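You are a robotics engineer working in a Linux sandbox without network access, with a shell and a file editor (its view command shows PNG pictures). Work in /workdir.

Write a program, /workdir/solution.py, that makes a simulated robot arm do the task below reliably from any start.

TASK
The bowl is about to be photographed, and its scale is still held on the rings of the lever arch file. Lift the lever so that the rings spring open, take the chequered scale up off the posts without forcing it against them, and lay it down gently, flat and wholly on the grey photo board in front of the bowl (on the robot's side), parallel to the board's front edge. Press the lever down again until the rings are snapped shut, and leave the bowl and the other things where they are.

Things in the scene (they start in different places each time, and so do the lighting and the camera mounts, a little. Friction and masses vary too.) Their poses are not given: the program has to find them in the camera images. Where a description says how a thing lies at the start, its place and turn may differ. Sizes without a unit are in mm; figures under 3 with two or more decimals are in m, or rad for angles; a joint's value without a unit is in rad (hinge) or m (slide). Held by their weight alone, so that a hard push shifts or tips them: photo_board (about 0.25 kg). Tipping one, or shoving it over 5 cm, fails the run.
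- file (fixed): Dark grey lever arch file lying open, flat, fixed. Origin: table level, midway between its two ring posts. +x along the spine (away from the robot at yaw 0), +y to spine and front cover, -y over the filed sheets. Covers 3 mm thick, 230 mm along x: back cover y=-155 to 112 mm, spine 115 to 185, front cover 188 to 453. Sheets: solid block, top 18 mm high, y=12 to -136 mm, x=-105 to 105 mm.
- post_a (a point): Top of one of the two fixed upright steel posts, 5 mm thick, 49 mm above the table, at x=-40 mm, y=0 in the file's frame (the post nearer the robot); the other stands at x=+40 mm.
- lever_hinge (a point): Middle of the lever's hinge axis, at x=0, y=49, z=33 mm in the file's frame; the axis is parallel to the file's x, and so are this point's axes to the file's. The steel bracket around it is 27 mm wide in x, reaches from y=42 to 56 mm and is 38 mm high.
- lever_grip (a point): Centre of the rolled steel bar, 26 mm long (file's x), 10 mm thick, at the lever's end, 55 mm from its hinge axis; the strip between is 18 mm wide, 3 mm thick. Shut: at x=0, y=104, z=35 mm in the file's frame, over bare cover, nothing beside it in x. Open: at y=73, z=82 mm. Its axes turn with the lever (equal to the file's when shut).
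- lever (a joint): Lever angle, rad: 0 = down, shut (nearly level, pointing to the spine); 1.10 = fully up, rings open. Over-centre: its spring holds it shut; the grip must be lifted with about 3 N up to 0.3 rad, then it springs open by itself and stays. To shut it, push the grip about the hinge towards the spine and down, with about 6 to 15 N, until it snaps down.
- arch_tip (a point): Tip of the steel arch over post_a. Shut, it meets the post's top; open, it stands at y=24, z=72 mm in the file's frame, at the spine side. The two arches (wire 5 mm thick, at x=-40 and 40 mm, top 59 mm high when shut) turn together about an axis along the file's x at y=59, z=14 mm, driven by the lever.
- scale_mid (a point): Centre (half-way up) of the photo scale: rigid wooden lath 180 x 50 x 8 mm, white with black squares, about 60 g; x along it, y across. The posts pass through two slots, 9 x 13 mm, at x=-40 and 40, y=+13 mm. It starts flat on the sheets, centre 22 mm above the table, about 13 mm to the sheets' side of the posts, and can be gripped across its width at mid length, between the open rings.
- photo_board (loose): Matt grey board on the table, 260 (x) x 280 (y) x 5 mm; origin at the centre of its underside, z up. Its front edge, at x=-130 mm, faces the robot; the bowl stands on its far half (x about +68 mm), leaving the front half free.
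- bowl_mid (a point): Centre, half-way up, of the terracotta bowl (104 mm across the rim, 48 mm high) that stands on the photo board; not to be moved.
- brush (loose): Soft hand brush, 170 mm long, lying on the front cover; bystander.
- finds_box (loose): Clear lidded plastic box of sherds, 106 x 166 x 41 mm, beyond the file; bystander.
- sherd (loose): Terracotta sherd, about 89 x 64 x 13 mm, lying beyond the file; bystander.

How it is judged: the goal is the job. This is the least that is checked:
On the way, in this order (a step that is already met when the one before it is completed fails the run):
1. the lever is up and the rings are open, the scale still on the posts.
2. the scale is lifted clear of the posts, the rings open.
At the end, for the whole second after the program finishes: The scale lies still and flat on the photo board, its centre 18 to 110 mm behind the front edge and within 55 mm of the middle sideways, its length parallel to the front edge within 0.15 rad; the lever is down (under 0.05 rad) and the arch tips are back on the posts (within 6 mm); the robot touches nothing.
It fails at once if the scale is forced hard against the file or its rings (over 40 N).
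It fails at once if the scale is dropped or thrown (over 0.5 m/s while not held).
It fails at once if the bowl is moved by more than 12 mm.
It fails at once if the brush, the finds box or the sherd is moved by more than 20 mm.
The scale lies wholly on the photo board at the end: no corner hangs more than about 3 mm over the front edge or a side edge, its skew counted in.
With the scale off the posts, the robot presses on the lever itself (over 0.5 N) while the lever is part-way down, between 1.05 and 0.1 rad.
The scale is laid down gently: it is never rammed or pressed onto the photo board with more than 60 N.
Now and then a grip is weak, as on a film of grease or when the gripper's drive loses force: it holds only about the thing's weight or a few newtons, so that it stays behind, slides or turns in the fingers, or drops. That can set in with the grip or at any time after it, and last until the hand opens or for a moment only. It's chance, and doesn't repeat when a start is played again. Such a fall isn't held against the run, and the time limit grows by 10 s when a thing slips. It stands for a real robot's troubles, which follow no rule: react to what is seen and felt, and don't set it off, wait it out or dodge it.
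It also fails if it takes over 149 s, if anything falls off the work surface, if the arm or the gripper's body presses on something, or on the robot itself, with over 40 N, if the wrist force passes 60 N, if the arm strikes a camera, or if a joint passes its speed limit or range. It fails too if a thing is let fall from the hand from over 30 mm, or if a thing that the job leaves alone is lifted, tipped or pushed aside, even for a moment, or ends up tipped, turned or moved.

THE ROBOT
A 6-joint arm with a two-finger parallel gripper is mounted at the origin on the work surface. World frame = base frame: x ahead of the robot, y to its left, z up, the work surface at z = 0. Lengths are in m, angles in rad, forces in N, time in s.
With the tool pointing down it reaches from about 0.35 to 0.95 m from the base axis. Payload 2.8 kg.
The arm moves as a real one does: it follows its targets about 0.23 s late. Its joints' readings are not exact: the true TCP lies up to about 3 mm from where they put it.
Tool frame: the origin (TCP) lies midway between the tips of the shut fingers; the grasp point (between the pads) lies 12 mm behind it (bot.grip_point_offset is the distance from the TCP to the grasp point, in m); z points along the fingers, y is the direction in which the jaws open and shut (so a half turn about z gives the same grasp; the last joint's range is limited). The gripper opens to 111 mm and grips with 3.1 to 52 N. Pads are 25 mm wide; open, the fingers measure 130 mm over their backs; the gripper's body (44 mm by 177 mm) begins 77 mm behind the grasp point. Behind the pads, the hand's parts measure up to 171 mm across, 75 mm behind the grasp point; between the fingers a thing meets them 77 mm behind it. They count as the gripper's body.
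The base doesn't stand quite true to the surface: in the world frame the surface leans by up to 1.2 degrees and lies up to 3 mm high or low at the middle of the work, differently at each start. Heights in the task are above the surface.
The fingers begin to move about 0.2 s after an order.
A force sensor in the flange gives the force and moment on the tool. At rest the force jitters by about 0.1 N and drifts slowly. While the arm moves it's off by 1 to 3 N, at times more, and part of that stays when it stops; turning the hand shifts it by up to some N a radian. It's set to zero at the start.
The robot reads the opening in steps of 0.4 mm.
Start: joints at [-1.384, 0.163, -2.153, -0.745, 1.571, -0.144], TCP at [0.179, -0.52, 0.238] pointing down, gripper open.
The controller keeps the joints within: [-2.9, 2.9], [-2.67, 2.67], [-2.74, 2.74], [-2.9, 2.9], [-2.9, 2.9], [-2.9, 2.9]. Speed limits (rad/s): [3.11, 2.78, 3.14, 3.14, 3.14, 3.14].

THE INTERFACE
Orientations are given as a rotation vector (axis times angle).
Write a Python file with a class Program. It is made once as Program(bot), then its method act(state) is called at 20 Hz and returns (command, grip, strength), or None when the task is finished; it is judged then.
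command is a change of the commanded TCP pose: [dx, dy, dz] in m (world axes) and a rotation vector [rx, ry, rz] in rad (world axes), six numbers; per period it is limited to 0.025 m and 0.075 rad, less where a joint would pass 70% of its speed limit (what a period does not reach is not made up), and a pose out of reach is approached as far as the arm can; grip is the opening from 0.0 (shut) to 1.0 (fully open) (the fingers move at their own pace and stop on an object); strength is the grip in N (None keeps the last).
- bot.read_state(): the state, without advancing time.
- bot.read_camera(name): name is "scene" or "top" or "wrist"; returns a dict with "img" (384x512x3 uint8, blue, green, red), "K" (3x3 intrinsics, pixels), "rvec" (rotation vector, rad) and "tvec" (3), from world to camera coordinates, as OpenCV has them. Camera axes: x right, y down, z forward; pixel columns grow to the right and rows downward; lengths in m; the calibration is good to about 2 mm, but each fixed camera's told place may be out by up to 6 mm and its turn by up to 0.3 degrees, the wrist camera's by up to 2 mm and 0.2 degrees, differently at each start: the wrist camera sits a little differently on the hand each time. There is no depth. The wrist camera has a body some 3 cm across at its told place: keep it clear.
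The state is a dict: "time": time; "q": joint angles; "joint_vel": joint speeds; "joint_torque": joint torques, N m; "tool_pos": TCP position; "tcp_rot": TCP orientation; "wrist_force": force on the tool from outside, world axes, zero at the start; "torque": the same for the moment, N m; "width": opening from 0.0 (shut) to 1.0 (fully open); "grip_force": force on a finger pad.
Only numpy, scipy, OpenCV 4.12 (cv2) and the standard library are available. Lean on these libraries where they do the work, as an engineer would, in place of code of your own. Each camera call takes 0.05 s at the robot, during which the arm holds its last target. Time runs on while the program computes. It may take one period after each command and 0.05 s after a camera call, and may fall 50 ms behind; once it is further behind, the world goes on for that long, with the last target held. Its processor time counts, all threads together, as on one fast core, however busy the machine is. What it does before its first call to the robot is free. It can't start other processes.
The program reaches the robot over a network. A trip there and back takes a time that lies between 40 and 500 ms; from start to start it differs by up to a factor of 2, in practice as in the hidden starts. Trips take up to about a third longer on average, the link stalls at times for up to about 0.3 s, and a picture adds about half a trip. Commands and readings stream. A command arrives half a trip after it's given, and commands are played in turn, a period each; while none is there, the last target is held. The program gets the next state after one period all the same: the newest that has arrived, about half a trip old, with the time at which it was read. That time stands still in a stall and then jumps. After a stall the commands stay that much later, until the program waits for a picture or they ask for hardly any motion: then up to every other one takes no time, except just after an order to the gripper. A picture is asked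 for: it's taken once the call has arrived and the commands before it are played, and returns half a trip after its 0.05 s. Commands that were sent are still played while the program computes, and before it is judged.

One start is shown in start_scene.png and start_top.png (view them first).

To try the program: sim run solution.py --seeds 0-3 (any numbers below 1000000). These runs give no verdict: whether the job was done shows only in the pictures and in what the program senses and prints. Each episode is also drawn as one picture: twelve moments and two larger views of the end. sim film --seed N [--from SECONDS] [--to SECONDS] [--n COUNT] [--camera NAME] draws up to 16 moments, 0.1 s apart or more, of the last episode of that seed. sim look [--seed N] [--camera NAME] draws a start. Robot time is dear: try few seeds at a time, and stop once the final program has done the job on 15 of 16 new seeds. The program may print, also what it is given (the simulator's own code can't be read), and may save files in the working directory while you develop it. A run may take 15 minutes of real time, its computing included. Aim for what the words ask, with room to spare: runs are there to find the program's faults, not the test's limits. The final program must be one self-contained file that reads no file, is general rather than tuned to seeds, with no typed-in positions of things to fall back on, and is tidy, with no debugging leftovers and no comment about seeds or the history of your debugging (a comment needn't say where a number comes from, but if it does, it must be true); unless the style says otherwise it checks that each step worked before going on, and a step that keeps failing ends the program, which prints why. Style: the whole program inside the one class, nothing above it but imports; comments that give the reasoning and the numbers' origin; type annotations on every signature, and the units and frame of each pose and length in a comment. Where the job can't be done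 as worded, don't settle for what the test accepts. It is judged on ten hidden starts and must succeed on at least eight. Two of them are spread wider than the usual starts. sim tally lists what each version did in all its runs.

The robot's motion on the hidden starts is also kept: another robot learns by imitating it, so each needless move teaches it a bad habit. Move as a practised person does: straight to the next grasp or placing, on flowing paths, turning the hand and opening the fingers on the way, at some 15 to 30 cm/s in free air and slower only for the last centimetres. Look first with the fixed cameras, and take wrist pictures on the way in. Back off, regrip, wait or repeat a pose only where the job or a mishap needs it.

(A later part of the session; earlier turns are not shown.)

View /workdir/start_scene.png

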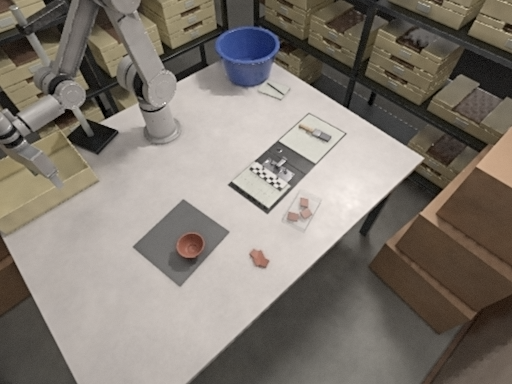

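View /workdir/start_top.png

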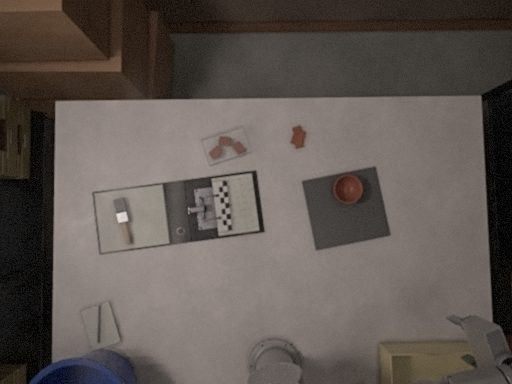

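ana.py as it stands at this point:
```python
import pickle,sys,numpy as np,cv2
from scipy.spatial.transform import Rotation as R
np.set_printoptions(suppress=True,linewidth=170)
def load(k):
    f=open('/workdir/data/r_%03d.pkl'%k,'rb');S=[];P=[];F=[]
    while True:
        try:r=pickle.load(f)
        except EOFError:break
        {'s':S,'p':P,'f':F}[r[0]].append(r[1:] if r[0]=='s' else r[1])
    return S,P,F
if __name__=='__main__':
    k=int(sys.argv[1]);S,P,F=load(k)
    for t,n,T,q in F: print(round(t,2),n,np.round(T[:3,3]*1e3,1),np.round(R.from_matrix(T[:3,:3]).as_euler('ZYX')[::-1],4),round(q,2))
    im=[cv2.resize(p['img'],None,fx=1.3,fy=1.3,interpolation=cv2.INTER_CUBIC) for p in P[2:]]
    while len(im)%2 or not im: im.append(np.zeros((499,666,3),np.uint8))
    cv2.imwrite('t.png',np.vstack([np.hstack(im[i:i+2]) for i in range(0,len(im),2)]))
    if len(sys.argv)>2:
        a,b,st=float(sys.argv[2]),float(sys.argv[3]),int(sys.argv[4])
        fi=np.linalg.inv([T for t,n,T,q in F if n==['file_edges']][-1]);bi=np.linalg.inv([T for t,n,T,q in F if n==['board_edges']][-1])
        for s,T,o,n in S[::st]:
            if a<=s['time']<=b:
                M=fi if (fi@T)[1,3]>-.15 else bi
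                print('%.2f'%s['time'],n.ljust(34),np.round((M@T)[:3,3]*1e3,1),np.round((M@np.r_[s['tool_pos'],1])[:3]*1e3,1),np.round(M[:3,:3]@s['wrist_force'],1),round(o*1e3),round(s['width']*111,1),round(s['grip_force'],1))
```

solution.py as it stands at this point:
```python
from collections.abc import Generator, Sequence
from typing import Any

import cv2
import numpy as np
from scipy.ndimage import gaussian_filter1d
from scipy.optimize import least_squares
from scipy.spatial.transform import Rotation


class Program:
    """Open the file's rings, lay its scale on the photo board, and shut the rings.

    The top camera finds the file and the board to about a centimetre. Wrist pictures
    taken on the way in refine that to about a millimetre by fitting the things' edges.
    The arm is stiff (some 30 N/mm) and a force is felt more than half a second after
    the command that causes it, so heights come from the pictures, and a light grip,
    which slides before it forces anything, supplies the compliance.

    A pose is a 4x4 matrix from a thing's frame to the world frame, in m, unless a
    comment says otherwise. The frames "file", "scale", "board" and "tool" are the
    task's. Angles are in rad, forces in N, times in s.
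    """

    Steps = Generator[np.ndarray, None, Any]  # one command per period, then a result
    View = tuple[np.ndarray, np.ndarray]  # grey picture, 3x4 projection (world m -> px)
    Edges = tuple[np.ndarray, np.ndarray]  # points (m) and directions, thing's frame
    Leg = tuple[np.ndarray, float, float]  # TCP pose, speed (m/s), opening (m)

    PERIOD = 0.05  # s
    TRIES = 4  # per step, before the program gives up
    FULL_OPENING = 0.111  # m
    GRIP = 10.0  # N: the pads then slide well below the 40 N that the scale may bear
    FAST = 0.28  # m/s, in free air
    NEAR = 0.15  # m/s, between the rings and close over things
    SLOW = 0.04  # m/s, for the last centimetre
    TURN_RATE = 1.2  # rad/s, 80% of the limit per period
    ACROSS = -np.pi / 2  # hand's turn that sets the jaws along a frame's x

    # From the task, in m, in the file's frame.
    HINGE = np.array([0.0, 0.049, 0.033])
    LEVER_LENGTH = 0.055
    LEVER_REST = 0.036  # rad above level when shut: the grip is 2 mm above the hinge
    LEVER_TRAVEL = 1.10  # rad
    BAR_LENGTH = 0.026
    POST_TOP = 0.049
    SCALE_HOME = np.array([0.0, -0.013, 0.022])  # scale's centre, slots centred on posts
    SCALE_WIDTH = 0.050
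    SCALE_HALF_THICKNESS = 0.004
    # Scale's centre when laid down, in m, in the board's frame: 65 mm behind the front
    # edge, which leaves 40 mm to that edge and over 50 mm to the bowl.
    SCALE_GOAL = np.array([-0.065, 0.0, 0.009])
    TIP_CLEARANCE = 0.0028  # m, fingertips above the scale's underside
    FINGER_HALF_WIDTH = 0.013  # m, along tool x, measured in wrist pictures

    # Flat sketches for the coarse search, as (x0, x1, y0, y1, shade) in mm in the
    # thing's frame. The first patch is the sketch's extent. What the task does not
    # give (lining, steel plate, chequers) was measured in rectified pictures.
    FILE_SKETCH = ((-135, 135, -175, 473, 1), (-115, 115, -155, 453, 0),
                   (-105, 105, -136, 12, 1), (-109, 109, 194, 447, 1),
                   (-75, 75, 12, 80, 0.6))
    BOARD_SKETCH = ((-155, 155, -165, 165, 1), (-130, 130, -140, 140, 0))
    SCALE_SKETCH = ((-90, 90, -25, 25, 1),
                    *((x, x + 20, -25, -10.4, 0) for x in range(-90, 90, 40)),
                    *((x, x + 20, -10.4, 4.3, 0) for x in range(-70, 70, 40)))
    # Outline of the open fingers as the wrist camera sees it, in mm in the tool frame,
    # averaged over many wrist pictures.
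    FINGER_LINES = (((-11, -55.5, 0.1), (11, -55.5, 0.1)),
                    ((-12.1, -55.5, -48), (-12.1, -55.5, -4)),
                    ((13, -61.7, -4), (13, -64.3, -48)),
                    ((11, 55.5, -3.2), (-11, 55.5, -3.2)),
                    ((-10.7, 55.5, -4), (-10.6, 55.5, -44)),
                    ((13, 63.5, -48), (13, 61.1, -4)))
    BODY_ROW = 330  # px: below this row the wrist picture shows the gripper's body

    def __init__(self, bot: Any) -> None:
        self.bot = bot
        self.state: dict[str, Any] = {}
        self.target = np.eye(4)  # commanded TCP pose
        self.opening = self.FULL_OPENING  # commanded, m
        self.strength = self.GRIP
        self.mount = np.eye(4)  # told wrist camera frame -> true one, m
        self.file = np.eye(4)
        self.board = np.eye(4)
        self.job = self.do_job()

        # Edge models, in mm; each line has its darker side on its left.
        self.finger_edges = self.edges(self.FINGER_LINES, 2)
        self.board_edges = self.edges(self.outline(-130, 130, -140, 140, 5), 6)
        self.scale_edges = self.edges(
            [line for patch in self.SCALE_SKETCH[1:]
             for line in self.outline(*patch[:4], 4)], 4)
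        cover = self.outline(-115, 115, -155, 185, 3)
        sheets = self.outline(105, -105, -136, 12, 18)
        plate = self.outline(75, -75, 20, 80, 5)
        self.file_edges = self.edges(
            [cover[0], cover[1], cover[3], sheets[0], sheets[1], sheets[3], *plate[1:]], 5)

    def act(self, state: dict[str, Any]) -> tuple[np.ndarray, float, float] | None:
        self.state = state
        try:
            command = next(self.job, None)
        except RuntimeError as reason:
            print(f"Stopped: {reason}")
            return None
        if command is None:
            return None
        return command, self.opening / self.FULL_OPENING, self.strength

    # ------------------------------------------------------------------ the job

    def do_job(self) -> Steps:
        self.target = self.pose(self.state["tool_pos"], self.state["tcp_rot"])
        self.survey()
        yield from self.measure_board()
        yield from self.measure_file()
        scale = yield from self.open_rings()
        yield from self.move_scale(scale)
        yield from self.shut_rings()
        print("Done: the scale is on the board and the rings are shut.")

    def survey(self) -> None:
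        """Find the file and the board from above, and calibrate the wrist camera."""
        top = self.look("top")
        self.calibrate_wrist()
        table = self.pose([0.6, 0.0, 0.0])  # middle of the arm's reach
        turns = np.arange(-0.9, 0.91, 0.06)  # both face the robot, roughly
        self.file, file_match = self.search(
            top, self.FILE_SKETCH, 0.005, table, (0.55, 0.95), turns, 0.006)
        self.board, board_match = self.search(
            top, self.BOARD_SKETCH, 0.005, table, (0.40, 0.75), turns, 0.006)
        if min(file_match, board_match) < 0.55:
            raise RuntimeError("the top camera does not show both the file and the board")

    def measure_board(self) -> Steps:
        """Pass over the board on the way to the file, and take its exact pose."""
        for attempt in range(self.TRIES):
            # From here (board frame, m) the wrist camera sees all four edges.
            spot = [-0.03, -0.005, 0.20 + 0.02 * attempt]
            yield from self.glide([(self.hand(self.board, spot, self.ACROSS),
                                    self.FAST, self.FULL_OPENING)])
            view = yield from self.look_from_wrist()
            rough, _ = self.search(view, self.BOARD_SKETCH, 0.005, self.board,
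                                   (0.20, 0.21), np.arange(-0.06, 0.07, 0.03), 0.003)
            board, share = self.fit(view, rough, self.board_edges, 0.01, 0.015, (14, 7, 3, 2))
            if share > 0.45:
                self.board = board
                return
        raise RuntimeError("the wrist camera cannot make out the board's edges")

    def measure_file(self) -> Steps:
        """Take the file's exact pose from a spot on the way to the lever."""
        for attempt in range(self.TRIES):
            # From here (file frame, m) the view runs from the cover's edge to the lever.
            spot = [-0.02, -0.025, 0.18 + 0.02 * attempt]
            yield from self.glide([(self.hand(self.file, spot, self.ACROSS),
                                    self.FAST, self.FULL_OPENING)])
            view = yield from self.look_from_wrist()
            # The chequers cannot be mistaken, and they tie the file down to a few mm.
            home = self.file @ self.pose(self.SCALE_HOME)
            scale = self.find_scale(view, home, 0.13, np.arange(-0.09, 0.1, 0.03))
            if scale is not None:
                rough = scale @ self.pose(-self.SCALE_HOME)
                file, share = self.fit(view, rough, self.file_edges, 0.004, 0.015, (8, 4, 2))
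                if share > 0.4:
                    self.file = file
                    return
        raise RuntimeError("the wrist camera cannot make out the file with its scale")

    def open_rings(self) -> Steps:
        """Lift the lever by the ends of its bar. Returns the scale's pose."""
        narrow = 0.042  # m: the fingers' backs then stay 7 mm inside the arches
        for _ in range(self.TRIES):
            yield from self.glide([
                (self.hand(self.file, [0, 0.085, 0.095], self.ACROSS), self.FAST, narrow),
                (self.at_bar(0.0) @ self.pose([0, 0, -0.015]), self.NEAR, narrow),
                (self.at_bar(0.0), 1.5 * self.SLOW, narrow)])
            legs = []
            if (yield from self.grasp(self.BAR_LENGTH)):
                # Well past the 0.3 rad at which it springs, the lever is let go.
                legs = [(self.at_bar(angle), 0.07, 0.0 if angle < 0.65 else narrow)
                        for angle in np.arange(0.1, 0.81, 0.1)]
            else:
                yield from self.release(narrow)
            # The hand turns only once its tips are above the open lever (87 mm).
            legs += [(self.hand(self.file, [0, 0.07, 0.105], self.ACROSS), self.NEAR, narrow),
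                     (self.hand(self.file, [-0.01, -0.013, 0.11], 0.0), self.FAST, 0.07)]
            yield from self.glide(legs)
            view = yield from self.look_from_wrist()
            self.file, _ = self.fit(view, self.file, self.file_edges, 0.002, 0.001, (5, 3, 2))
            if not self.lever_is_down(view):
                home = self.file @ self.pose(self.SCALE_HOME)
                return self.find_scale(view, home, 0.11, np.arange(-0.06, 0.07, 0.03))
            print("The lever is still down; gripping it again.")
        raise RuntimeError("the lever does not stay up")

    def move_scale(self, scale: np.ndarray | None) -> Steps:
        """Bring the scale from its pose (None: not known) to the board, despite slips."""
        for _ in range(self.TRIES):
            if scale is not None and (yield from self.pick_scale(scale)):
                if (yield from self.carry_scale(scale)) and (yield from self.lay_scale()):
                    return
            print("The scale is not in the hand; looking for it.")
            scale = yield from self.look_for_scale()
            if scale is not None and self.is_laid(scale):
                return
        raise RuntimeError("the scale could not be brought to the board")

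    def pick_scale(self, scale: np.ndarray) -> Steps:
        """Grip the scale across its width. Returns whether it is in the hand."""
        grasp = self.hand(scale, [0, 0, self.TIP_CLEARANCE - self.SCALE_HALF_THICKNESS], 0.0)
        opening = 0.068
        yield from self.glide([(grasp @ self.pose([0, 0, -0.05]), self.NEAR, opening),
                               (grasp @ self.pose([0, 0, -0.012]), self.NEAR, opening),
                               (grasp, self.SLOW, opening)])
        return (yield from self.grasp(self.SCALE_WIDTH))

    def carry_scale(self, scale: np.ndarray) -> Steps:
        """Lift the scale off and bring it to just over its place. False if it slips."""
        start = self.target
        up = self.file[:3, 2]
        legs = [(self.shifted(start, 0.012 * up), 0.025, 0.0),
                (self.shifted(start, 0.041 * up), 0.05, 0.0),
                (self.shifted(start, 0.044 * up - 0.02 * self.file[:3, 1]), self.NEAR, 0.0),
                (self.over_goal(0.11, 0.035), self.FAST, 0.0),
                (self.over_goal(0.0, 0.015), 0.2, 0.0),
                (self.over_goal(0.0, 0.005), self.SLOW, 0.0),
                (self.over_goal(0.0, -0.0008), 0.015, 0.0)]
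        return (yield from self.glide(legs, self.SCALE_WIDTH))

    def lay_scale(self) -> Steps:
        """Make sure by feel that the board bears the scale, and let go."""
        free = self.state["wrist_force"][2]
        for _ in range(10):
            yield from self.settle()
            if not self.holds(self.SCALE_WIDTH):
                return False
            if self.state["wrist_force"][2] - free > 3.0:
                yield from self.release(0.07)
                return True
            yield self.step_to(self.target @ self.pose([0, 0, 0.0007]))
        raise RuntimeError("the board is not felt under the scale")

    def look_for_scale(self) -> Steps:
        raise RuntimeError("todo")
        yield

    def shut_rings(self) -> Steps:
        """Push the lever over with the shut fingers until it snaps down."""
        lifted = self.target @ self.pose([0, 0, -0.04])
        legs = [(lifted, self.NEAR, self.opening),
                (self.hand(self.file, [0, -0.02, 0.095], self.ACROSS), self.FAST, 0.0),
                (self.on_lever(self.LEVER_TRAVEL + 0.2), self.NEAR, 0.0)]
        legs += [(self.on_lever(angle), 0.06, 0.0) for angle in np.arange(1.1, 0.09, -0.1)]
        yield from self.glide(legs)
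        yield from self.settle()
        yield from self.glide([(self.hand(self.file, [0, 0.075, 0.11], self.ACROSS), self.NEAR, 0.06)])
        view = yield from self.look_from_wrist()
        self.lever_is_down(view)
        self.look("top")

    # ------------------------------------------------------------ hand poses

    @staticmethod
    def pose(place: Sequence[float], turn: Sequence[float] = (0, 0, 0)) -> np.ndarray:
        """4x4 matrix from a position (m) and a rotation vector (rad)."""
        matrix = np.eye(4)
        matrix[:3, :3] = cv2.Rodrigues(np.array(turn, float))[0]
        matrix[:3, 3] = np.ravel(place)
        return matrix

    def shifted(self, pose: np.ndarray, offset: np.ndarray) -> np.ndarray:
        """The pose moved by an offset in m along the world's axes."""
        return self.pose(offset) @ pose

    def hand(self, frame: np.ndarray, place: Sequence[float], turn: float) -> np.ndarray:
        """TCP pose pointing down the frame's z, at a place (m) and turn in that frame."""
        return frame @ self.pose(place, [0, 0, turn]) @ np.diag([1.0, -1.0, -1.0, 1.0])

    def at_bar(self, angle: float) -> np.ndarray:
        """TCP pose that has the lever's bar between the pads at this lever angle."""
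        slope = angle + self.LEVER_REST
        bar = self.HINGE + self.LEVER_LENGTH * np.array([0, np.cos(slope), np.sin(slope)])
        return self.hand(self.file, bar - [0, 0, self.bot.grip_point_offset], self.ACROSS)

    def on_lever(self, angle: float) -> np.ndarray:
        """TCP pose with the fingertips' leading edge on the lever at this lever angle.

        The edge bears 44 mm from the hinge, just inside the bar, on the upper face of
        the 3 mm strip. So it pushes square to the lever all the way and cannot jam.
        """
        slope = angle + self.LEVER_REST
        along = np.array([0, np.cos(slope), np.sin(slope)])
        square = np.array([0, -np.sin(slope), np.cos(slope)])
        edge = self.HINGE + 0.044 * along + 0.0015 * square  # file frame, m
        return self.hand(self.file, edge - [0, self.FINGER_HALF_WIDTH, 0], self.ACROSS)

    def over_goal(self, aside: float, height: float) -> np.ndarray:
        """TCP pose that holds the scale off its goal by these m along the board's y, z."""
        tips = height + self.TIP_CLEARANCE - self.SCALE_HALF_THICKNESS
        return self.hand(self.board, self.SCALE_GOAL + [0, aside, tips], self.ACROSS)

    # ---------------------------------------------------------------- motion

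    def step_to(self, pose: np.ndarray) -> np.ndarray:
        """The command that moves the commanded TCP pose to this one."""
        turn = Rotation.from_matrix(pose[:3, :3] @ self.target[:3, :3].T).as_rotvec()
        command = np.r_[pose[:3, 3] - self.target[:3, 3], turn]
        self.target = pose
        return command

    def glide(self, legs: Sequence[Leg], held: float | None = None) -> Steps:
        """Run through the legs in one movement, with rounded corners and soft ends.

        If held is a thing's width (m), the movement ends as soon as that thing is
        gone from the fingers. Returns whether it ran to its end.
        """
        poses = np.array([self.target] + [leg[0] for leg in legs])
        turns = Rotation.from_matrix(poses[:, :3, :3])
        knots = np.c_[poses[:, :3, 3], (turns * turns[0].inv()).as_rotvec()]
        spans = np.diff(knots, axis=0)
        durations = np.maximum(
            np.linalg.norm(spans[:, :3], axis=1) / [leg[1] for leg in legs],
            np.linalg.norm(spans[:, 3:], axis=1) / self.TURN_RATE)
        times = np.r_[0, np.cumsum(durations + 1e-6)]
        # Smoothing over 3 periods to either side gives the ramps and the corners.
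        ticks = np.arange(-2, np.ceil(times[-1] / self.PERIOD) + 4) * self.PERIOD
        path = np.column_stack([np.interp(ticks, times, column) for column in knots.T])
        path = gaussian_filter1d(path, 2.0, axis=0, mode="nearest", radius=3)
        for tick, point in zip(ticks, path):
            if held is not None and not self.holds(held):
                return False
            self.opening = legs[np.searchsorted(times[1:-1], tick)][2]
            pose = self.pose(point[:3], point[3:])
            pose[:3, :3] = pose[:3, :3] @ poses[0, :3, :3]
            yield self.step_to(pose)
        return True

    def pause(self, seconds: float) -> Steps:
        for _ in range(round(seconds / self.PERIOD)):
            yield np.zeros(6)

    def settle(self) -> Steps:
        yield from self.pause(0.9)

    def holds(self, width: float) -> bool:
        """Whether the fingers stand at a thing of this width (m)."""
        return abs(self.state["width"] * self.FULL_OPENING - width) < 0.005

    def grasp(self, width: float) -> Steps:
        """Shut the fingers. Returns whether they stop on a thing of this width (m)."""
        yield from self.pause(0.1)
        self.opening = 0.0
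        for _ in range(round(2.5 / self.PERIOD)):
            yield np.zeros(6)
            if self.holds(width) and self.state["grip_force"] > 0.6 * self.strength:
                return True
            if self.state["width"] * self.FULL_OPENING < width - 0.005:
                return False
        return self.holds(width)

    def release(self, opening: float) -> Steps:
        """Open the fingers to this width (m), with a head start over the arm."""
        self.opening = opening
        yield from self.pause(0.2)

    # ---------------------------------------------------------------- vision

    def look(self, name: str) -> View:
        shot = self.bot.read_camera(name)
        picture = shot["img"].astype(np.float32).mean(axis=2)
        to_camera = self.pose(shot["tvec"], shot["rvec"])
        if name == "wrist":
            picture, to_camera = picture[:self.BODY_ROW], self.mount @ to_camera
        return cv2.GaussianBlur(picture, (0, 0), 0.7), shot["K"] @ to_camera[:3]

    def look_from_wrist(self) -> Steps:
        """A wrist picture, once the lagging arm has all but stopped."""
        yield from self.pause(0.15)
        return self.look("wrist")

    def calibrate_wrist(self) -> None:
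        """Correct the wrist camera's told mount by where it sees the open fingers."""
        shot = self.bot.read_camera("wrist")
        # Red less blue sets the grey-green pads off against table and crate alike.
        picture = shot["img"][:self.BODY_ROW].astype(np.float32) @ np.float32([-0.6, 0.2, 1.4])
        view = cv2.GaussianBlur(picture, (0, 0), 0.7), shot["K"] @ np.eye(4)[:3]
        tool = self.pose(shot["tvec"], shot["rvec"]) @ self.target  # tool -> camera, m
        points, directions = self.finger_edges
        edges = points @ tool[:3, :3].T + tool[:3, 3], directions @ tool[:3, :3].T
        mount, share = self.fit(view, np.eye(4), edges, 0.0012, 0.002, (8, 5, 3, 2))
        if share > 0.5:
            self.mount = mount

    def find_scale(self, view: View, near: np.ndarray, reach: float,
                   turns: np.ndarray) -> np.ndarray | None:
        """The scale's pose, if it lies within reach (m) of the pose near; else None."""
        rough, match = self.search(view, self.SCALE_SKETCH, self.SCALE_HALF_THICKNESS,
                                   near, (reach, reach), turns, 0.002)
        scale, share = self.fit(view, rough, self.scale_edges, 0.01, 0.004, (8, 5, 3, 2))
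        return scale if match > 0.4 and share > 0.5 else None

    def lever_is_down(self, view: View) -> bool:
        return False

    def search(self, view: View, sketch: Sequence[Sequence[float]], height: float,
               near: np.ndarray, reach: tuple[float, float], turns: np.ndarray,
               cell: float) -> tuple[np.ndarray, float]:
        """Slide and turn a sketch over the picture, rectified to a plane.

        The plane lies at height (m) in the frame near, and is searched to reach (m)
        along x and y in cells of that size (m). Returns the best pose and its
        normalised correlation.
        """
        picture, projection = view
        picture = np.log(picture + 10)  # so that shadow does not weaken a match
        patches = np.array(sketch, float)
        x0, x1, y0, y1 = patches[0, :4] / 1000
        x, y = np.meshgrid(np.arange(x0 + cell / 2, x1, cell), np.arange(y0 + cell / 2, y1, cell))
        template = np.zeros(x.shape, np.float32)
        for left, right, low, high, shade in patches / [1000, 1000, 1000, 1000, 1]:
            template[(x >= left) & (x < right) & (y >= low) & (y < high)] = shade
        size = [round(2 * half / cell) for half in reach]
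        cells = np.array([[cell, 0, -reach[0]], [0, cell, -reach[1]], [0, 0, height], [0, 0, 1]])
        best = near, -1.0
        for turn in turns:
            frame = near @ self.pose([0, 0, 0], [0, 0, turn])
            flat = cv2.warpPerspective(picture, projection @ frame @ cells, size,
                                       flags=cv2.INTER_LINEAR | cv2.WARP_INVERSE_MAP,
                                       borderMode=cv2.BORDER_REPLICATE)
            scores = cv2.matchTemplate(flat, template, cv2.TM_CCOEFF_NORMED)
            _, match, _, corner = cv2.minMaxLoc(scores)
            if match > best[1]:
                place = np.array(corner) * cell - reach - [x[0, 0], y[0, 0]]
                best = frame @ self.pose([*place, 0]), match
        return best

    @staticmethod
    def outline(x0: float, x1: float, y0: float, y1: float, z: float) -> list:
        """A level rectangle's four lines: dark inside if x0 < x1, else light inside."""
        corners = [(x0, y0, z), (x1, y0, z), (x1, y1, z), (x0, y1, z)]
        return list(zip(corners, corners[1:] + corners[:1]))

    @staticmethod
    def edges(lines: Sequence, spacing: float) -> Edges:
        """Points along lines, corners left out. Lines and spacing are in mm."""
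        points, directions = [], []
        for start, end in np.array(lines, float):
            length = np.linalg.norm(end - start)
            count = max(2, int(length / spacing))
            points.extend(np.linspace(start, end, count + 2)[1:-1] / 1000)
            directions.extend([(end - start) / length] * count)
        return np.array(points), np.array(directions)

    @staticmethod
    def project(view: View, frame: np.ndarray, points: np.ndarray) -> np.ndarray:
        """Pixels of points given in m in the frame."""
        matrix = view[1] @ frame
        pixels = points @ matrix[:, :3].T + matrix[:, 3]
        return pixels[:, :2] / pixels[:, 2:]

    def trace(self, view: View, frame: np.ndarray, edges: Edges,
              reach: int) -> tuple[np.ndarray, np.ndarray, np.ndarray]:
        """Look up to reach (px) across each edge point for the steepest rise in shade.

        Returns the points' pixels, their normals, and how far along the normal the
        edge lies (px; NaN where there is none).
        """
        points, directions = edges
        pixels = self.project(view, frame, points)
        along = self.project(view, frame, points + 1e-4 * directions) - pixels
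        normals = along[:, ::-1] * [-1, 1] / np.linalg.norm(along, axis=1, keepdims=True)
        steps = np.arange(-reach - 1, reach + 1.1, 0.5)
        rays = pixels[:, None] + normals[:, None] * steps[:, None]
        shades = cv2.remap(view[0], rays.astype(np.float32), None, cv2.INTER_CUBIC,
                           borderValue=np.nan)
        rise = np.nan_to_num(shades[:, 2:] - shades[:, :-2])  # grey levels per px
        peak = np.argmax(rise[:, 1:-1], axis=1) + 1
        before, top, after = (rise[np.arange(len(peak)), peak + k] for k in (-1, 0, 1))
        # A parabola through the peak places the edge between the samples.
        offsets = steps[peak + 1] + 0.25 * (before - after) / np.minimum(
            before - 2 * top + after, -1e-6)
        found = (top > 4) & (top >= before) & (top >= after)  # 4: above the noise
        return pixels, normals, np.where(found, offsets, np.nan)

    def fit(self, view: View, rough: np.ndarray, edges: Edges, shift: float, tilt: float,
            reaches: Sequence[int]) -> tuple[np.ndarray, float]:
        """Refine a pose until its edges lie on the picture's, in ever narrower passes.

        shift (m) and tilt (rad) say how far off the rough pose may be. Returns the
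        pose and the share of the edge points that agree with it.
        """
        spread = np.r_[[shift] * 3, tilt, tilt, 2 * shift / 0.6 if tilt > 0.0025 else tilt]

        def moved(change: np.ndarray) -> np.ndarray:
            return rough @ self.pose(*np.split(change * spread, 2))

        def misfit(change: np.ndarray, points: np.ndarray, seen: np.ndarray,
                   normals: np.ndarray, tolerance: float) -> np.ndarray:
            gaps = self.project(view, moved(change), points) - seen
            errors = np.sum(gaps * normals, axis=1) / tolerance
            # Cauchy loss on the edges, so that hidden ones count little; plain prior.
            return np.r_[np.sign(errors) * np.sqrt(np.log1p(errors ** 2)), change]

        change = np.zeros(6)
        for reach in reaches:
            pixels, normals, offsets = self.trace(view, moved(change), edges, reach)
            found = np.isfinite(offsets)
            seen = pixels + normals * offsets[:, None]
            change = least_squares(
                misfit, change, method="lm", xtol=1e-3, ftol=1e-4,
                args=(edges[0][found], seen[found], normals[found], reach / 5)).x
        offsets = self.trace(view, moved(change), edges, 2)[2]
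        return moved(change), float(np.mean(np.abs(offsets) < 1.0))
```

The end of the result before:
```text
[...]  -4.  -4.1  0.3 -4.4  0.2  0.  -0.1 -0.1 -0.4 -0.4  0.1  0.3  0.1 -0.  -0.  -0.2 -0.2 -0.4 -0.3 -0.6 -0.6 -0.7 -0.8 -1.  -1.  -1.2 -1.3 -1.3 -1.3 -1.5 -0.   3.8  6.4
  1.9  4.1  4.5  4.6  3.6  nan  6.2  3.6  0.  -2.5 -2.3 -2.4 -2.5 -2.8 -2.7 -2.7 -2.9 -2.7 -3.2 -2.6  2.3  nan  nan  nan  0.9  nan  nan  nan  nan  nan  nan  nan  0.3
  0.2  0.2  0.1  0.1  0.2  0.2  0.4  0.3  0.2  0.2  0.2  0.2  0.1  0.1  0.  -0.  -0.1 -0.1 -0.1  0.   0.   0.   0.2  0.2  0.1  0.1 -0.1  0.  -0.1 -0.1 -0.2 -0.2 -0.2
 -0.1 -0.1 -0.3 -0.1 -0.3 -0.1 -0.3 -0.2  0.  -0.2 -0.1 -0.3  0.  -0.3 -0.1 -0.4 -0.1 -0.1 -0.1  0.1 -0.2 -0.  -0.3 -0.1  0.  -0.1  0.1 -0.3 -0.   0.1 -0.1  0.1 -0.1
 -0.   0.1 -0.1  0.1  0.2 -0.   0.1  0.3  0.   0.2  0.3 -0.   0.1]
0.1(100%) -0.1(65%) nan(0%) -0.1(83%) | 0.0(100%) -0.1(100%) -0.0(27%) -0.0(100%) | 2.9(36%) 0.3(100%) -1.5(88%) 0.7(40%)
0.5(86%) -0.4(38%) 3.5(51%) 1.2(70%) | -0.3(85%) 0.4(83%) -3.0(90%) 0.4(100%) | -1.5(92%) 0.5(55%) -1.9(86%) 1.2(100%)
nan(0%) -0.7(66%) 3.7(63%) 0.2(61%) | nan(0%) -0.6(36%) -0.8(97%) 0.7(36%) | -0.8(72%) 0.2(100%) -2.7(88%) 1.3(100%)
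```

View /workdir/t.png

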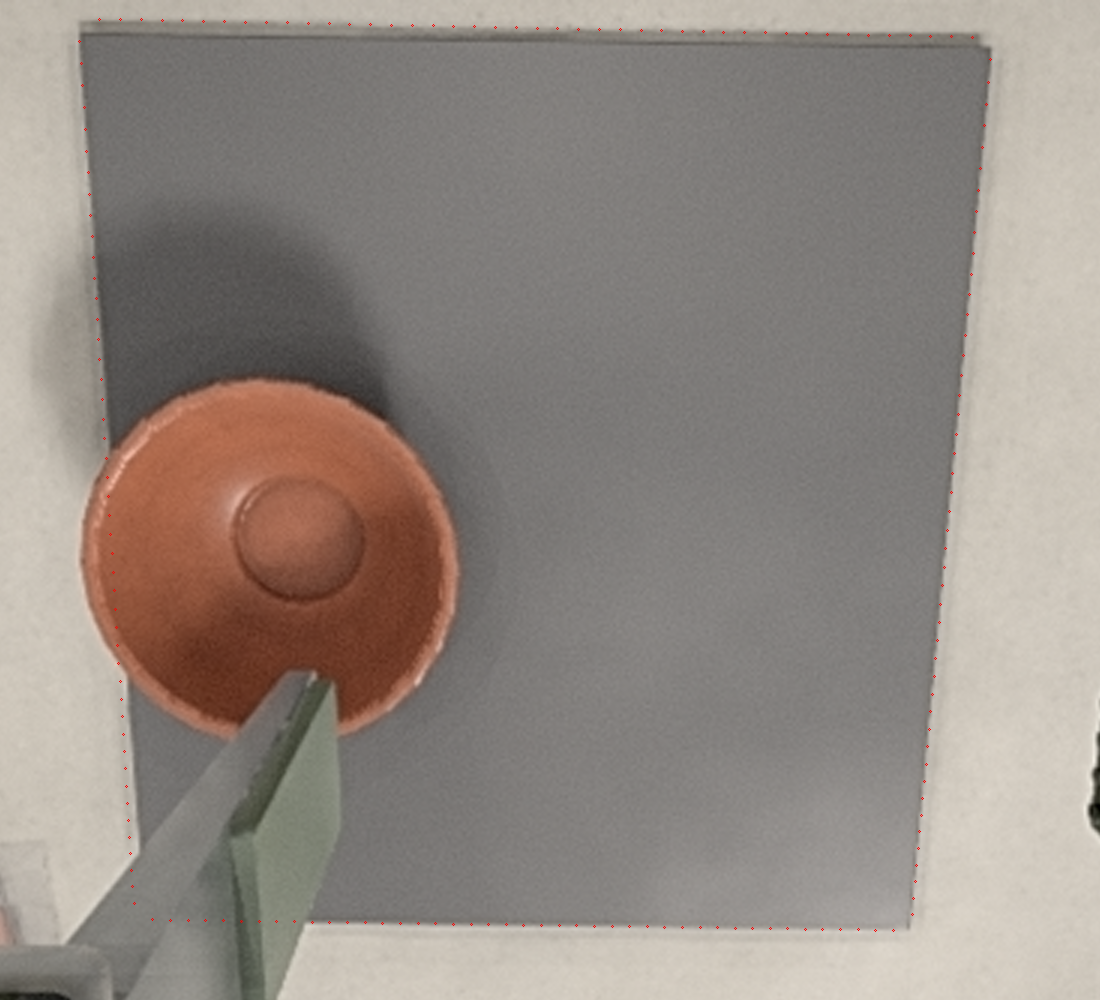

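```bash
cd /workdir; python3 - <<'E'
s=open('solution.py').read()
def rep(a,b):
    global s
    assert s.count(a)==1,(s.count(a),a); s=s.replace(a,b)
def between(a,b,new):
    global s
    i=s.index(a);j=s.index(b,i);s=s[:i]+new+s[j:]
between("    def do_job","    def survey",'''    def do_job(self) -> Steps:
        self.target = self.pose(self.state["tool_pos"], self.state["tcp_rot"])
        self.survey()
        yield from self.measure_board()
        yield from self.measure_file()
        scale = yield from self.open_rings()
        yield from self.move_scale(scale)
        yield from self.shut_rings()
        if not self.is_laid(self.spot_scale()):
            print("The fixed cameras do not show the scale in place; looking closer.")
            yield from self.move_scale(None, self.board @ self.pose(self.SCALE_GOAL))
            yield from self.glide([(self.target @ self.pose([0, 0, -0.04]),
                                    self.NEAR, self.opening)])
        print("Done: the scale is on the board and the rings are shut.")

''')
rep("self.board_edges, 0.01, 0.015, (14, 7, 3, 2))","self.board_edges,\n                                    (0.005, 0.01, 0.012, 0.03), (12, 7, 3, 2))")
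rep("file, share = self.fit(view, rough, self.file_edges, 0.004, 0.015, (8, 4, 2))","file, share = self.fit(view, rough, self.file_edges,\n                                       (0.003, 0.0003, 0.012, 0.02), (7, 4, 2))")
rep("scale = self.find_scale(view, home, 0.13, np.arange(-0.09, 0.1, 0.03))","scale = self.find_scale(view, home, 0.13, np.arange(-0.09, 0.1, 0.03), 0.004)")
between("    def open_rings","    # ------------------------------------------------------------ hand poses",'''    def open_rings(self) -> Steps:
        """Lift the lever by the ends of its bar. Returns the scale's pose, or None."""
        narrow = 0.042  # m: the fingers' backs then stay 7 mm inside the arches
        for attempt in range(self.TRIES):
            yield from self.glide([
                (self.hand(self.file, [0, 0.085, 0.095], self.ACROSS), self.FAST, narrow),
                (self.at_bar(0.0) @ self.pose([0, 0, -0.015]), self.NEAR, narrow),
                (self.at_bar(0.0), 1.5 * self.SLOW, narrow)])
            # The lever needs about 3 N; each new try grips a little harder.
            legs = []
            if (yield from self.grasp(self.BAR_LENGTH, 8.0 + 3.0 * attempt)):
                # It is let go well past the 0.3 rad at which it springs.
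                legs = [(self.at_bar(angle), 0.07, 0.0 if angle < 0.65 else narrow)
                        for angle in np.arange(0.1, 0.81, 0.1)]
            else:
                yield from self.release(narrow)
            # The hand turns only once its tips are above the open lever (87 mm).
            home = self.file @ self.pose(self.SCALE_HOME)
            legs += [(self.hand(self.file, [0, 0.07, 0.105], self.ACROSS), self.NEAR, narrow),
                     (self.over_scale(home), self.FAST, self.SCALE_OPENING)]
            yield from self.glide(legs)
            view = yield from self.look_from_wrist()
            if not self.lever_is_down(view):
                return self.find_scale(view, home, 0.11, np.arange(-0.06, 0.07, 0.03), 0.002)
            print("The lever is still down; gripping it again.")
        raise RuntimeError("the lever does not stay up")

    def move_scale(self, scale: np.ndarray | None, last_seen: np.ndarray) -> Steps:
        """Bring the scale to the board, fetching it again if it slips.

        scale is its pose, or None if it must be looked for around the pose last_seen.
        """
        for _ in range(self.TRIES):
            if scale is None:
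                scale = yield from self.look_for_scale(last_seen)
                if self.is_laid(scale):
                    return
            if (yield from self.pick_scale(scale)) and (yield from self.lay_scale(scale)):
                return
            print("The scale is not in the hand; looking for it.")
            # The readings are old enough to tell where the hand was when it was lost.
            scale, last_seen = None, self.pose(self.state["tool_pos"], self.state["tcp_rot"])
        raise RuntimeError("the scale keeps slipping from the fingers")

    def look_for_scale(self, last_seen: np.ndarray) -> Steps:
        """Find the scale around a pose, and return its pose as seen from right above."""
        spot = self.over_scale(last_seen)
        rise = max(0.0, spot[2, 3] - 0.01 - self.target[2, 3])  # m, clear of the lever
        legs = [(self.pose([0, 0, rise]) @ self.target, self.NEAR, self.SCALE_OPENING)]
        turns = np.linspace(-np.pi, np.pi, 64, endpoint=False)
        for attempt in range(self.TRIES + 1):
            yield from self.glide(legs + [(spot, self.FAST, self.SCALE_OPENING)])
            legs = []
            view = yield from self.look_from_wrist()
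            scale = self.find_scale(view, self.levelled(spot, 0.018), 0.24, turns, 0.25)
            if scale is None:
                # Widen the view; failing that, ask the fixed cameras.
                scale = self.spot_scale() if attempt % 2 else None
                spot = self.pose([0, 0, 0.07]) @ spot if scale is None else self.over_scale(scale)
                continue
            change = np.linalg.inv(spot) @ self.over_scale(scale)
            if np.linalg.norm(change[:3, 3]) < 0.03 and change[0, 0] > np.cos(0.3):
                return scale
            spot = self.over_scale(scale)
        raise RuntimeError("the scale cannot be found")

    def pick_scale(self, scale: np.ndarray) -> Steps:
        """Grip the scale across its width. Returns whether it is in the hand."""
        grasp, opening = self.plan_grasp(scale)
        yield from self.glide([(grasp @ self.pose([0, 0, -0.05]), self.NEAR, opening),
                               (grasp @ self.pose([0, 0, -0.012]), self.NEAR, opening),
                               (grasp, self.SLOW, opening)])
        return (yield from self.grasp(self.SCALE_WIDTH, self.GRIP))

    def lay_scale(self, scale: np.ndarray) -> Steps:
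        """Take the scale from its pose to the board and let go. False if it slips."""
        # How far the fingertips are above its underside (m) sets the height to come to.
        tips = (self.state["tool_pos"] - scale[:3, 3]) @ scale[:3, 2]
        tips = float(np.clip(tips + self.SCALE_HALF_THICKNESS, 0.002, 0.006))
        x, y, z = (np.linalg.inv(self.file) @ self.target)[:3, 3]
        clear = self.POST_TOP + 0.012  # m in the file's frame: 8 mm under the scale
        if np.hypot(x - self.SCALE_HOME[0], y - self.SCALE_HOME[1]) < 0.008:
            # On the posts: slots centred, and slowly at first, since the arm strays by
            # 2 mm as it sets off. Then out from under the arch tips.
            x, y, _ = self.SCALE_HOME
            legs = [(self.hand(self.file, [x, y, z + 0.012], 0.0), 0.025, 0.0),
                    (self.hand(self.file, [x, y, clear], 0.0), 0.05, 0.0),
                    (self.hand(self.file, [x, y - 0.02, clear + 0.003], 0.0), self.NEAR, 0.0)]
        else:
            legs = [(self.pose([0, 0, max(clear - z, 0.02)]) @ self.target, 0.1, 0.0)]
        # The turn is finished beside the goal, so that no end swings towards the bowl.
        aside = min(0.11, 0.4 * (np.linalg.inv(self.board) @ scale)[1, 3])
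        legs += [(self.over_goal(aside, tips + 0.035), self.FAST, 0.0),
                 (self.over_goal(0.0, tips + 0.015), 0.2, 0.0),
                 (self.over_goal(0.0, tips + 0.005), self.SLOW, 0.0),
                 (self.over_goal(0.0, tips - self.PRESS), 0.02, 0.0)]
        if not (yield from self.glide(legs, self.SCALE_WIDTH)):
            return False

        # The readings still show the last of the descent, in free air. A lighter grip
        # now lets the pads slide at a few newtons once the board bears the scale.
        free = self.state["wrist_force"][2]
        self.strength = 6.0
        for _ in range(8):
            for _ in range(round(self.FEEL_TIME / self.PERIOD)):
                if not self.holds(self.SCALE_WIDTH):
                    return False
                if self.state["wrist_force"][2] - free > 3.5 and self.is_near_target():
                    yield from self.release(self.SCALE_OPENING)
                    return True
                yield np.zeros(6)
            yield self.step_to(self.target @ self.pose([0, 0, 0.0009]))
        raise RuntimeError("the board is not felt under the scale")

    def shut_rings(self) -> Steps:
        """Push the lever over with the shut fingers until it snaps down."""
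        legs = [(self.target @ self.pose([0, 0, -0.04]), self.NEAR, self.opening)]
        for attempt in range(self.TRIES):
            # In between the arches, and down to 3 mm short of the lever's stop.
            legs += [(self.hand(self.file, [0, -0.02, 0.10], self.ACROSS), self.FAST, 0.0),
                     (self.on_lever(self.LEVER_TRAVEL + 0.2), self.NEAR, 0.0)]
            legs += [(self.on_lever(angle), 0.06, 0.0)
                     for angle in np.linspace(self.LEVER_TRAVEL, 0.07 - 0.01 * attempt, 11)]
            yield from self.glide(legs)
            yield from self.pause(0.15)  # lets the lagging arm finish the stroke
            yield from self.glide([(self.hand(self.file, [0, 0.08, 0.11], self.ACROSS),
                                    self.NEAR, 0.0)])
            view = yield from self.look_from_wrist()
            if self.lever_is_down(view):
                return
            print("The lever is not down; pushing it again.")
            legs = []
        raise RuntimeError("the lever does not snap down")

''')
rep("yield from self.move_scale(scale)\n","yield from self.move_scale(scale, self.file @ self.pose(self.SCALE_HOME))\n")
between("    def shifted","    def hand(","")
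between("    def over_goal","    # ---------------------------------------------------------------- motion",'''    def over_goal(self, aside: float, height: float) -> np.ndarray:
        """TCP pose beside the scale's goal (m, board y) and above the board's face (m)."""
        lift = height - self.SCALE_HALF_THICKNESS
        return self.hand(self.board, self.SCALE_GOAL + [0, aside, lift], self.ACROSS)

    def levelled(self, pose: np.ndarray, height: float) -> np.ndarray:
        """A level frame at a height (m) over the surface, with the pose's place and length.

        Of the two ways along the pose's x it takes the one nearer to the middle of the
        hand's working turns, 0.7 rad to the right, which keeps the last joint in range.
        """
        local = np.linalg.inv(self.file) @ pose
        ahead = np.sign(pose[:2, 0] @ [np.cos(0.7), -np.sin(0.7)])
        turn = np.arctan2(ahead * local[1, 0], ahead * local[0, 0])
        return self.file @ self.pose([*local[:2, 3], height], [0, 0, turn])

    def over_scale(self, scale: np.ndarray) -> np.ndarray:
        """TCP pose, turned for the grasp, from which the wrist camera sees the scale."""
        return self.hand(self.levelled(scale, 0.11), [-0.01, 0, 0], 0.0)

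    def plan_grasp(self, scale: np.ndarray) -> tuple[np.ndarray, float]:
        """TCP pose and opening (m) that take the scale at mid length.

        A fallen scale may lie askew on an edge. The hand then leans with it as far as
        gives the pads most hold, with the fingertips clear of what lies beneath.
        """
        level = self.levelled(scale, (np.linalg.inv(self.file) @ scale)[2, 3])
        normal = level[:3, :3].T @ scale[:3, 2]
        lean = Rotation.align_vectors(normal, [0, 0, 1])[0].as_rotvec()
        opening = self.SCALE_OPENING
        if np.linalg.norm(lean) < 0.07:  # no more than the picture's error: it lies flat
            lean = np.zeros(3)
        else:
            opening = self.SCALE_WIDTH + 0.01
        corners = np.array([[x, side * (opening / 2 + y), 0, 1] for side in (-1, 1)
                            for x in (-self.FINGER_HALF_WIDTH, self.FINGER_HALF_WIDTH)
                            for y in (0, self.TIP_THICKNESS)])  # tool frame, m
        rims = scale @ np.array([[0, side * self.SCALE_WIDTH / 2, self.SCALE_HALF_THICKNESS, 1]
                                 for side in (-1, 1)]).T  # its upper long edges, world, m
        best, most_hold = level, -np.inf
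        for part in (1.0, 0.75, 0.5, 0.25, 0.0):
            grasp = self.hand(level @ self.pose([0, 0, 0], part * lean),
                              [0, 0, self.TIP_CLEARANCE - self.SCALE_HALF_THICKNESS], 0.0)
            room = min(self.headroom(grasp @ corner) for corner in corners)
            grasp = grasp @ self.pose([0, 0, min(0.0, room - 0.001)])
            hold = -np.max((np.linalg.inv(grasp) @ rims)[2])
            if hold > most_hold:
                best, most_hold = grasp, hold
        return best, opening

    def headroom(self, point: np.ndarray) -> float:
        """Height (m) of a homogeneous world point over sheets, cover, board or table."""
        x, y, z = 1000 * (np.linalg.inv(self.file) @ point)[:3]  # mm, sizes from the task
        if abs(x) < 107 and -138 < y < 14:
            return (z - 18) / 1000
        if abs(x) < 117 and -157 < y < 455:
            return (z - 3) / 1000
        x, y, z = 1000 * (np.linalg.inv(self.board) @ point)[:3]
        return (z - 5 if abs(x) < 132 and abs(y) < 142 else z) / 1000

    def is_laid(self, scale: np.ndarray | None) -> bool:
        """Whether this pose is flat on the board and well inside the task's limits."""
        if scale is None:
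            return False
        local = np.linalg.inv(self.board) @ scale
        x, y, _ = local[:3, 3] - self.SCALE_GOAL
        return abs(x) < 0.022 and abs(y) < 0.03 and abs(local[0, 0]) < 0.09 and local[2, 2] > 0.99

''')
between("    def settle","    def holds",'''    def is_near_target(self) -> bool:
        """Whether the readings show the TCP within 2 mm of its commanded place."""
        return np.linalg.norm(self.state["tool_pos"] - self.target[:3, 3]) < 0.002

''')
between("    def grasp(","    def release",'''    def grasp(self, width: float, strength: float) -> Steps:
        """Shut the fingers. Returns whether they bear on a thing of this width (m)."""
        self.opening, self.strength = 0.0, strength
        for _ in range(round(2.0 / self.PERIOD)):
            yield np.zeros(6)
            if self.holds(width) and self.state["grip_force"] > 0.6 * strength:
                return True
            if self.state["width"] * self.FULL_OPENING < width - 0.005:
                break
        return False

''')
rep("edges, 0.0012, 0.002, (8, 5, 3, 2))","edges,\n                                (0.0012, 0.0012, 0.002, 0.002), (8, 5, 3, 2))")
between("    def find_scale","    def search(",'''    def find_scale(self, view: View, near: np.ndarray, reach: float, turns: np.ndarray,
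                   tilt: float) -> np.ndarray | None:
        """The scale's pose in a wrist picture, or None.

        It is sought within reach (m) of the pose near, at these turns from it, and
        may be tilted against it by about tilt.
        """
        rough, match = self.search(view, self.SCALE_SKETCH, self.SCALE_HALF_THICKNESS,
                                   near, (reach, reach), turns, 0.0025)
        scale, share = self.fit(view, rough, self.scale_edges,
                                (0.01, 0.01, tilt, 0.05), (9, 6, 4, 2))
        return scale if match > 0.4 and share > 0.6 else None

    def spot_scale(self) -> np.ndarray | None:
        """The scale's rough pose from the first fixed camera that shows it, or None."""
        between = self.pose((self.file[:3, 3] + self.board[:3, 3]) / 2 + [0, 0, 0.009])
        turns = np.linspace(-np.pi, np.pi, 64, endpoint=False)
        for name in ("top", "scene"):
            view = self.look(name)
            rough, match = self.search(view, self.SCALE_SKETCH, self.SCALE_HALF_THICKNESS,
                                       between, (0.45, 0.45), turns, 0.005)
            if match > 0.6:
                return self.fit(view, rough, self.scale_edges,
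                                (0.005, 0.001, 0.001, 0.05), (2, 1))[0]
        return None

    def lever_is_down(self, view: View) -> bool:
        """Whether the lever's bright end shows against the cover where it lies shut."""
        offsets = self.trace(view, self.file, self.lever_edges, 3)[2]
        print("lever", np.mean(np.abs(offsets) < 2.0))
        return np.mean(np.abs(offsets) < 2.0) > 0.6

''')
rep("""
    def act(""","""        bar = self.outline(13, -13, 99, 109, 35)
        strip = self.outline(9, -9, 84, 98, 36)
        self.lever_edges = self.edges([*bar[1:], strip[1], strip[3]], 2)

    def act(""")
rep("""        peak = np.argmax(rise[:, 1:-1], axis=1) + 1
        before, top, after = (rise[np.arange(len(peak)), peak + k] for k in (-1, 0, 1))
""","""        inner = rise[:, 1:-1]
        # A rise of 4 is well above the noise. The first clear one from the dark side is
        # the thing's edge; a later one, even if steeper, is the end of its shadow.
        floor = np.maximum(4, 0.35 * inner.max(axis=1, keepdims=True))
        peaks = (inner > floor) & (inner >= rise[:, :-2]) & (inner >= rise[:, 2:])
        peak = np.argmax(peaks, axis=1) + 1
        before, top, after = (rise[np.arange(len(peak)), peak + k] for k in (-1, 0, 1))
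""")
rep("""        found = (top > 4) & (top >= before) & (top >= after)  # 4: above the noise
        return pixels, normals, np.where(found, offsets, np.nan)""","""        return pixels, normals, np.where(peaks.any(axis=1), offsets, np.nan)""")
rep("for the steepest rise in shade","for a rise in shade")
between("    def fit(","        def moved",'''    def fit(self, view: View, rough: np.ndarray, edges: Edges, doubt: Sequence[float],
            reaches: Sequence[int]) -> tuple[np.ndarray, float]:
        """Refine a pose until its edges lie on the picture's, in ever narrower passes.

        doubt says how far off the rough pose may be: along its x and y, along its z
        (both m), in tilt and in turn. Returns the pose and the share of the edge
        points that agree with it.
        """
        spread = np.repeat(doubt, [2, 1, 2, 1])

''')
rep("    TIP_CLEARANCE = 0.0028  # m, fingertips above the scale's underside\n","""    SCALE_OPENING = 0.068  # m: 9 mm to either side, and well clear of the bracket
    # Fingertips above the scale's underside when gripping, m; coming down, the arm
    # stops about 1 mm above its command, which makes 3 mm and leaves 5 mm of hold.
    TIP_CLEARANCE = 0.002
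    PRESS = 0.0018  # m commanded past the expected touch: that 1 mm, and a light press
    FEEL_TIME = 0.9  # s from a command until its force is read: arm's lag plus a trip
    TIP_THICKNESS = 0.0065  # m, along tool y, measured in wrist pictures
""")
open('solution.py','w').write(s)
E
python3 mkdev.py; sim run dev.py --seeds 1-4; for k in 1 2 3 4; do python3 ana.py $k; cp t.png t_$k.png; echo; done
```

```text
seed 1: ran (27.61 s)
  peaks (forces smoothed over 0.04 s; joint_speed as a share of its limit): {'wrist_N': 40.14, 'joint_speed': 0.42}
  printed:
    /workdir/data/r_004.pkl
    lever 0.05405405405405406
    Stopped: the board is not felt under the scale
seed 2: ran (25.61 s)
  peaks (forces smoothed over 0.04 s; joint_speed as a share of its limit): {'wrist_N': 22.88, 'joint_speed': 0.41}
  printed:
    /workdir/data/r_003.pkl
    lever 0.05405405405405406
    lever 0.6756756756756757
    Done: the scale is on the board and the rings are shut.
seed 3: ran (27.66 s)
  peaks (forces smoothed over 0.04 s; joint_speed as a share of its limit): {'wrist_N': 21.72, 'joint_speed': 0.42}
  printed:
    /workdir/data/r_001.pkl
    lever 0.0
    lever 0.7297297297297297
    Done: the scale is on the board and the rings are shut.
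seed 4: ran (28.07 s)
  peaks (forces smoothed over 0.04 s; joint_speed as a share of its limit): {'wrist_N': 57.11, 'joint_speed': 0.41}
  printed:
    /workdir/data/r_002.pkl
    lever 0.02702702702702703
    Stopped: the board is not felt under the scale
seed 1 drawn, picture: /workdir/pics/film_11_1.png
seed 2 drawn, picture: /workdir/pics/film_11_2.png
seed 3 drawn, picture: /workdir/pics/film_11_3.png
seed 4 drawn, picture: /workdir/pics/film_11_4.png
4 run
0.0 [] [ 0.3 -0.  -1. ] [-0.001  -0.0011 -0.0003] 0.85
0.0 ['search5'] [506.2 194.7   0. ] [0.   0.   0.06] 0.82
0.0 ['search2'] [ 534.2 -353.5    0. ] [0.   0.   0.18] 0.92
2.84 ['search2'] [ 536.  -354.7    0. ] [0.   0.   0.18] 0.73
2.84 ['board_edges'] [ 536.3 -355.    -4.2] [ 0.0171 -0.0159  0.1864] 0.79
5.86 ['search10'] [505.6 185.5  22. ] [0.   0.   0.03] 0.84
5.86 ['scale_edges'] [506.5 186.   19. ] [ 0.0005 -0.0019  0.0355] 1.0
5.86 ['file_edges'] [507.7 199.   -2.9] [ 0.0063 -0.0183  0.038 ] 0.74
11.43 ['search10'] [506.6 184.6  19. ] [ 0.0063 -0.0183  0.038 ] 0.91
11.43 ['scale_edges'] [506.1 185.7  18.8] [ 0.006  -0.0188  0.0304] 0.99
24.94 ['search10'] [ 470.7 -371.1    5.5] [ 0.      0.     -1.3744] 0.86
24.94 ['scale_edges'] [ 471.3 -373.3    5.6] [-0.      0.     -1.3852] 0.9

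0.0 [] [ 0.1 -0.9  1.9] [-0.0004 -0.0006 -0.0018] 0.97
0.0 ['search5'] [655.5 126.1   0. ] [ 0.    0.   -0.18] 0.82
0.0 ['search2'] [ 498.6 -354.6    0. ] [ 0.    0.   -0.06] 0.91
2.96 ['search2'] [ 502.8 -359.3    0. ] [ 0.    0.   -0.06] 0.67
2.96 ['board_edges'] [ 498.9 -359.5    6.9] [-0.0089  0.0124 -0.0487] 0.84
5.98 ['search10'] [656.2 109.   22. ] [ 0.    0.   -0.18] 0.91
5.98 ['scale_edges'] [655.9 108.5  26.4] [ 0.0003  0.0018 -0.1901] 1.0
5.98 ['file_edges'] [657.8 121.3   4.4] [-0.0034  0.0074 -0.1817] 0.79
11.81 ['search10'] [656.6 107.1  26.4] [-0.0034  0.0074 -0.1817] 0.79
11.81 ['scale_edges'] [656.  108.   27.2] [-0.0041  0.0067 -0.1881] 1.0

0.0 [] [0.4 1.  0.9] [-0.0016  0.0001  0.0006] 0.89
0.0 ['search5'] [532.1 185.2   0. ] [ 0.    0.   -0.18] 0.82
0.0 ['search2'] [ 592.8 -313.     0. ] [0.   0.   0.06] 0.93
3.0 ['search2'] [ 594.3 -314.4    0. ] [0.   0.   0.06] 0.76
3.0 ['board_edges'] [ 591.7 -313.7   -5.2] [0.0083 0.001  0.0548] 0.88
5.76 ['search10'] [526.3 174.3  22. ] [ 0.    0.   -0.18] 0.88
5.76 ['scale_edges'] [527.5 174.   23.8] [ 0.0005  0.0008 -0.1875] 1.0
5.76 ['file_edges'] [529.7 185.4   2.1] [ 0.0127  0.0047 -0.1784] 0.76
11.22 ['search10'] [526.4 173.8  24. ] [ 0.0127  0.0047 -0.1784] 0.87
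11.22 ['scale_edges'] [527.4 173.3  23.5] [ 0.0125  0.0035 -0.1881] 0.99
23.02 ['search10'] [ 527.7 -316.1    7.5] [ 0.      0.     -1.4726] 0.78
23.02 ['scale_edges'] [ 528.3 -319.7    7.4] [-0.      0.     -1.5226] 0.93

0.0 [] [-1.   0.6  0.1] [-0.0013 -0.0016 -0.0015] 0.86
0.0 ['search5'] [534.  240.1   0. ] [0.   0.   0.18] 0.81
0.0 ['search2'] [ 592. -396.    0.] [ 0.  0. -0.] 0.9
2.83 ['search2'] [ 596.3 -403.6    0. ] [ 0.    0.   -0.03] 0.76
2.83 ['board_edges'] [ 594.7 -402.     1.7] [-0.0052  0.0177 -0.0156] 0.87
6.03 ['search10'] [544.2 220.   22. ] [0.   0.   0.21] 0.83
6.03 ['scale_edges'] [543.2 220.6  24.4] [-0.0001  0.002   0.194 ] 1.0
6.03 ['file_edges'] [540.8 233.4   2.6] [0.0018 0.0197 0.2   ] 0.77
11.47 ['search10'] [542.8 219.2  24.6] [0.0018 0.0197 0.2   ] 0.92
11.47 ['scale_edges'] [543.2 220.1  24.4] [0.0016 0.0189 0.1979] 1.0
```

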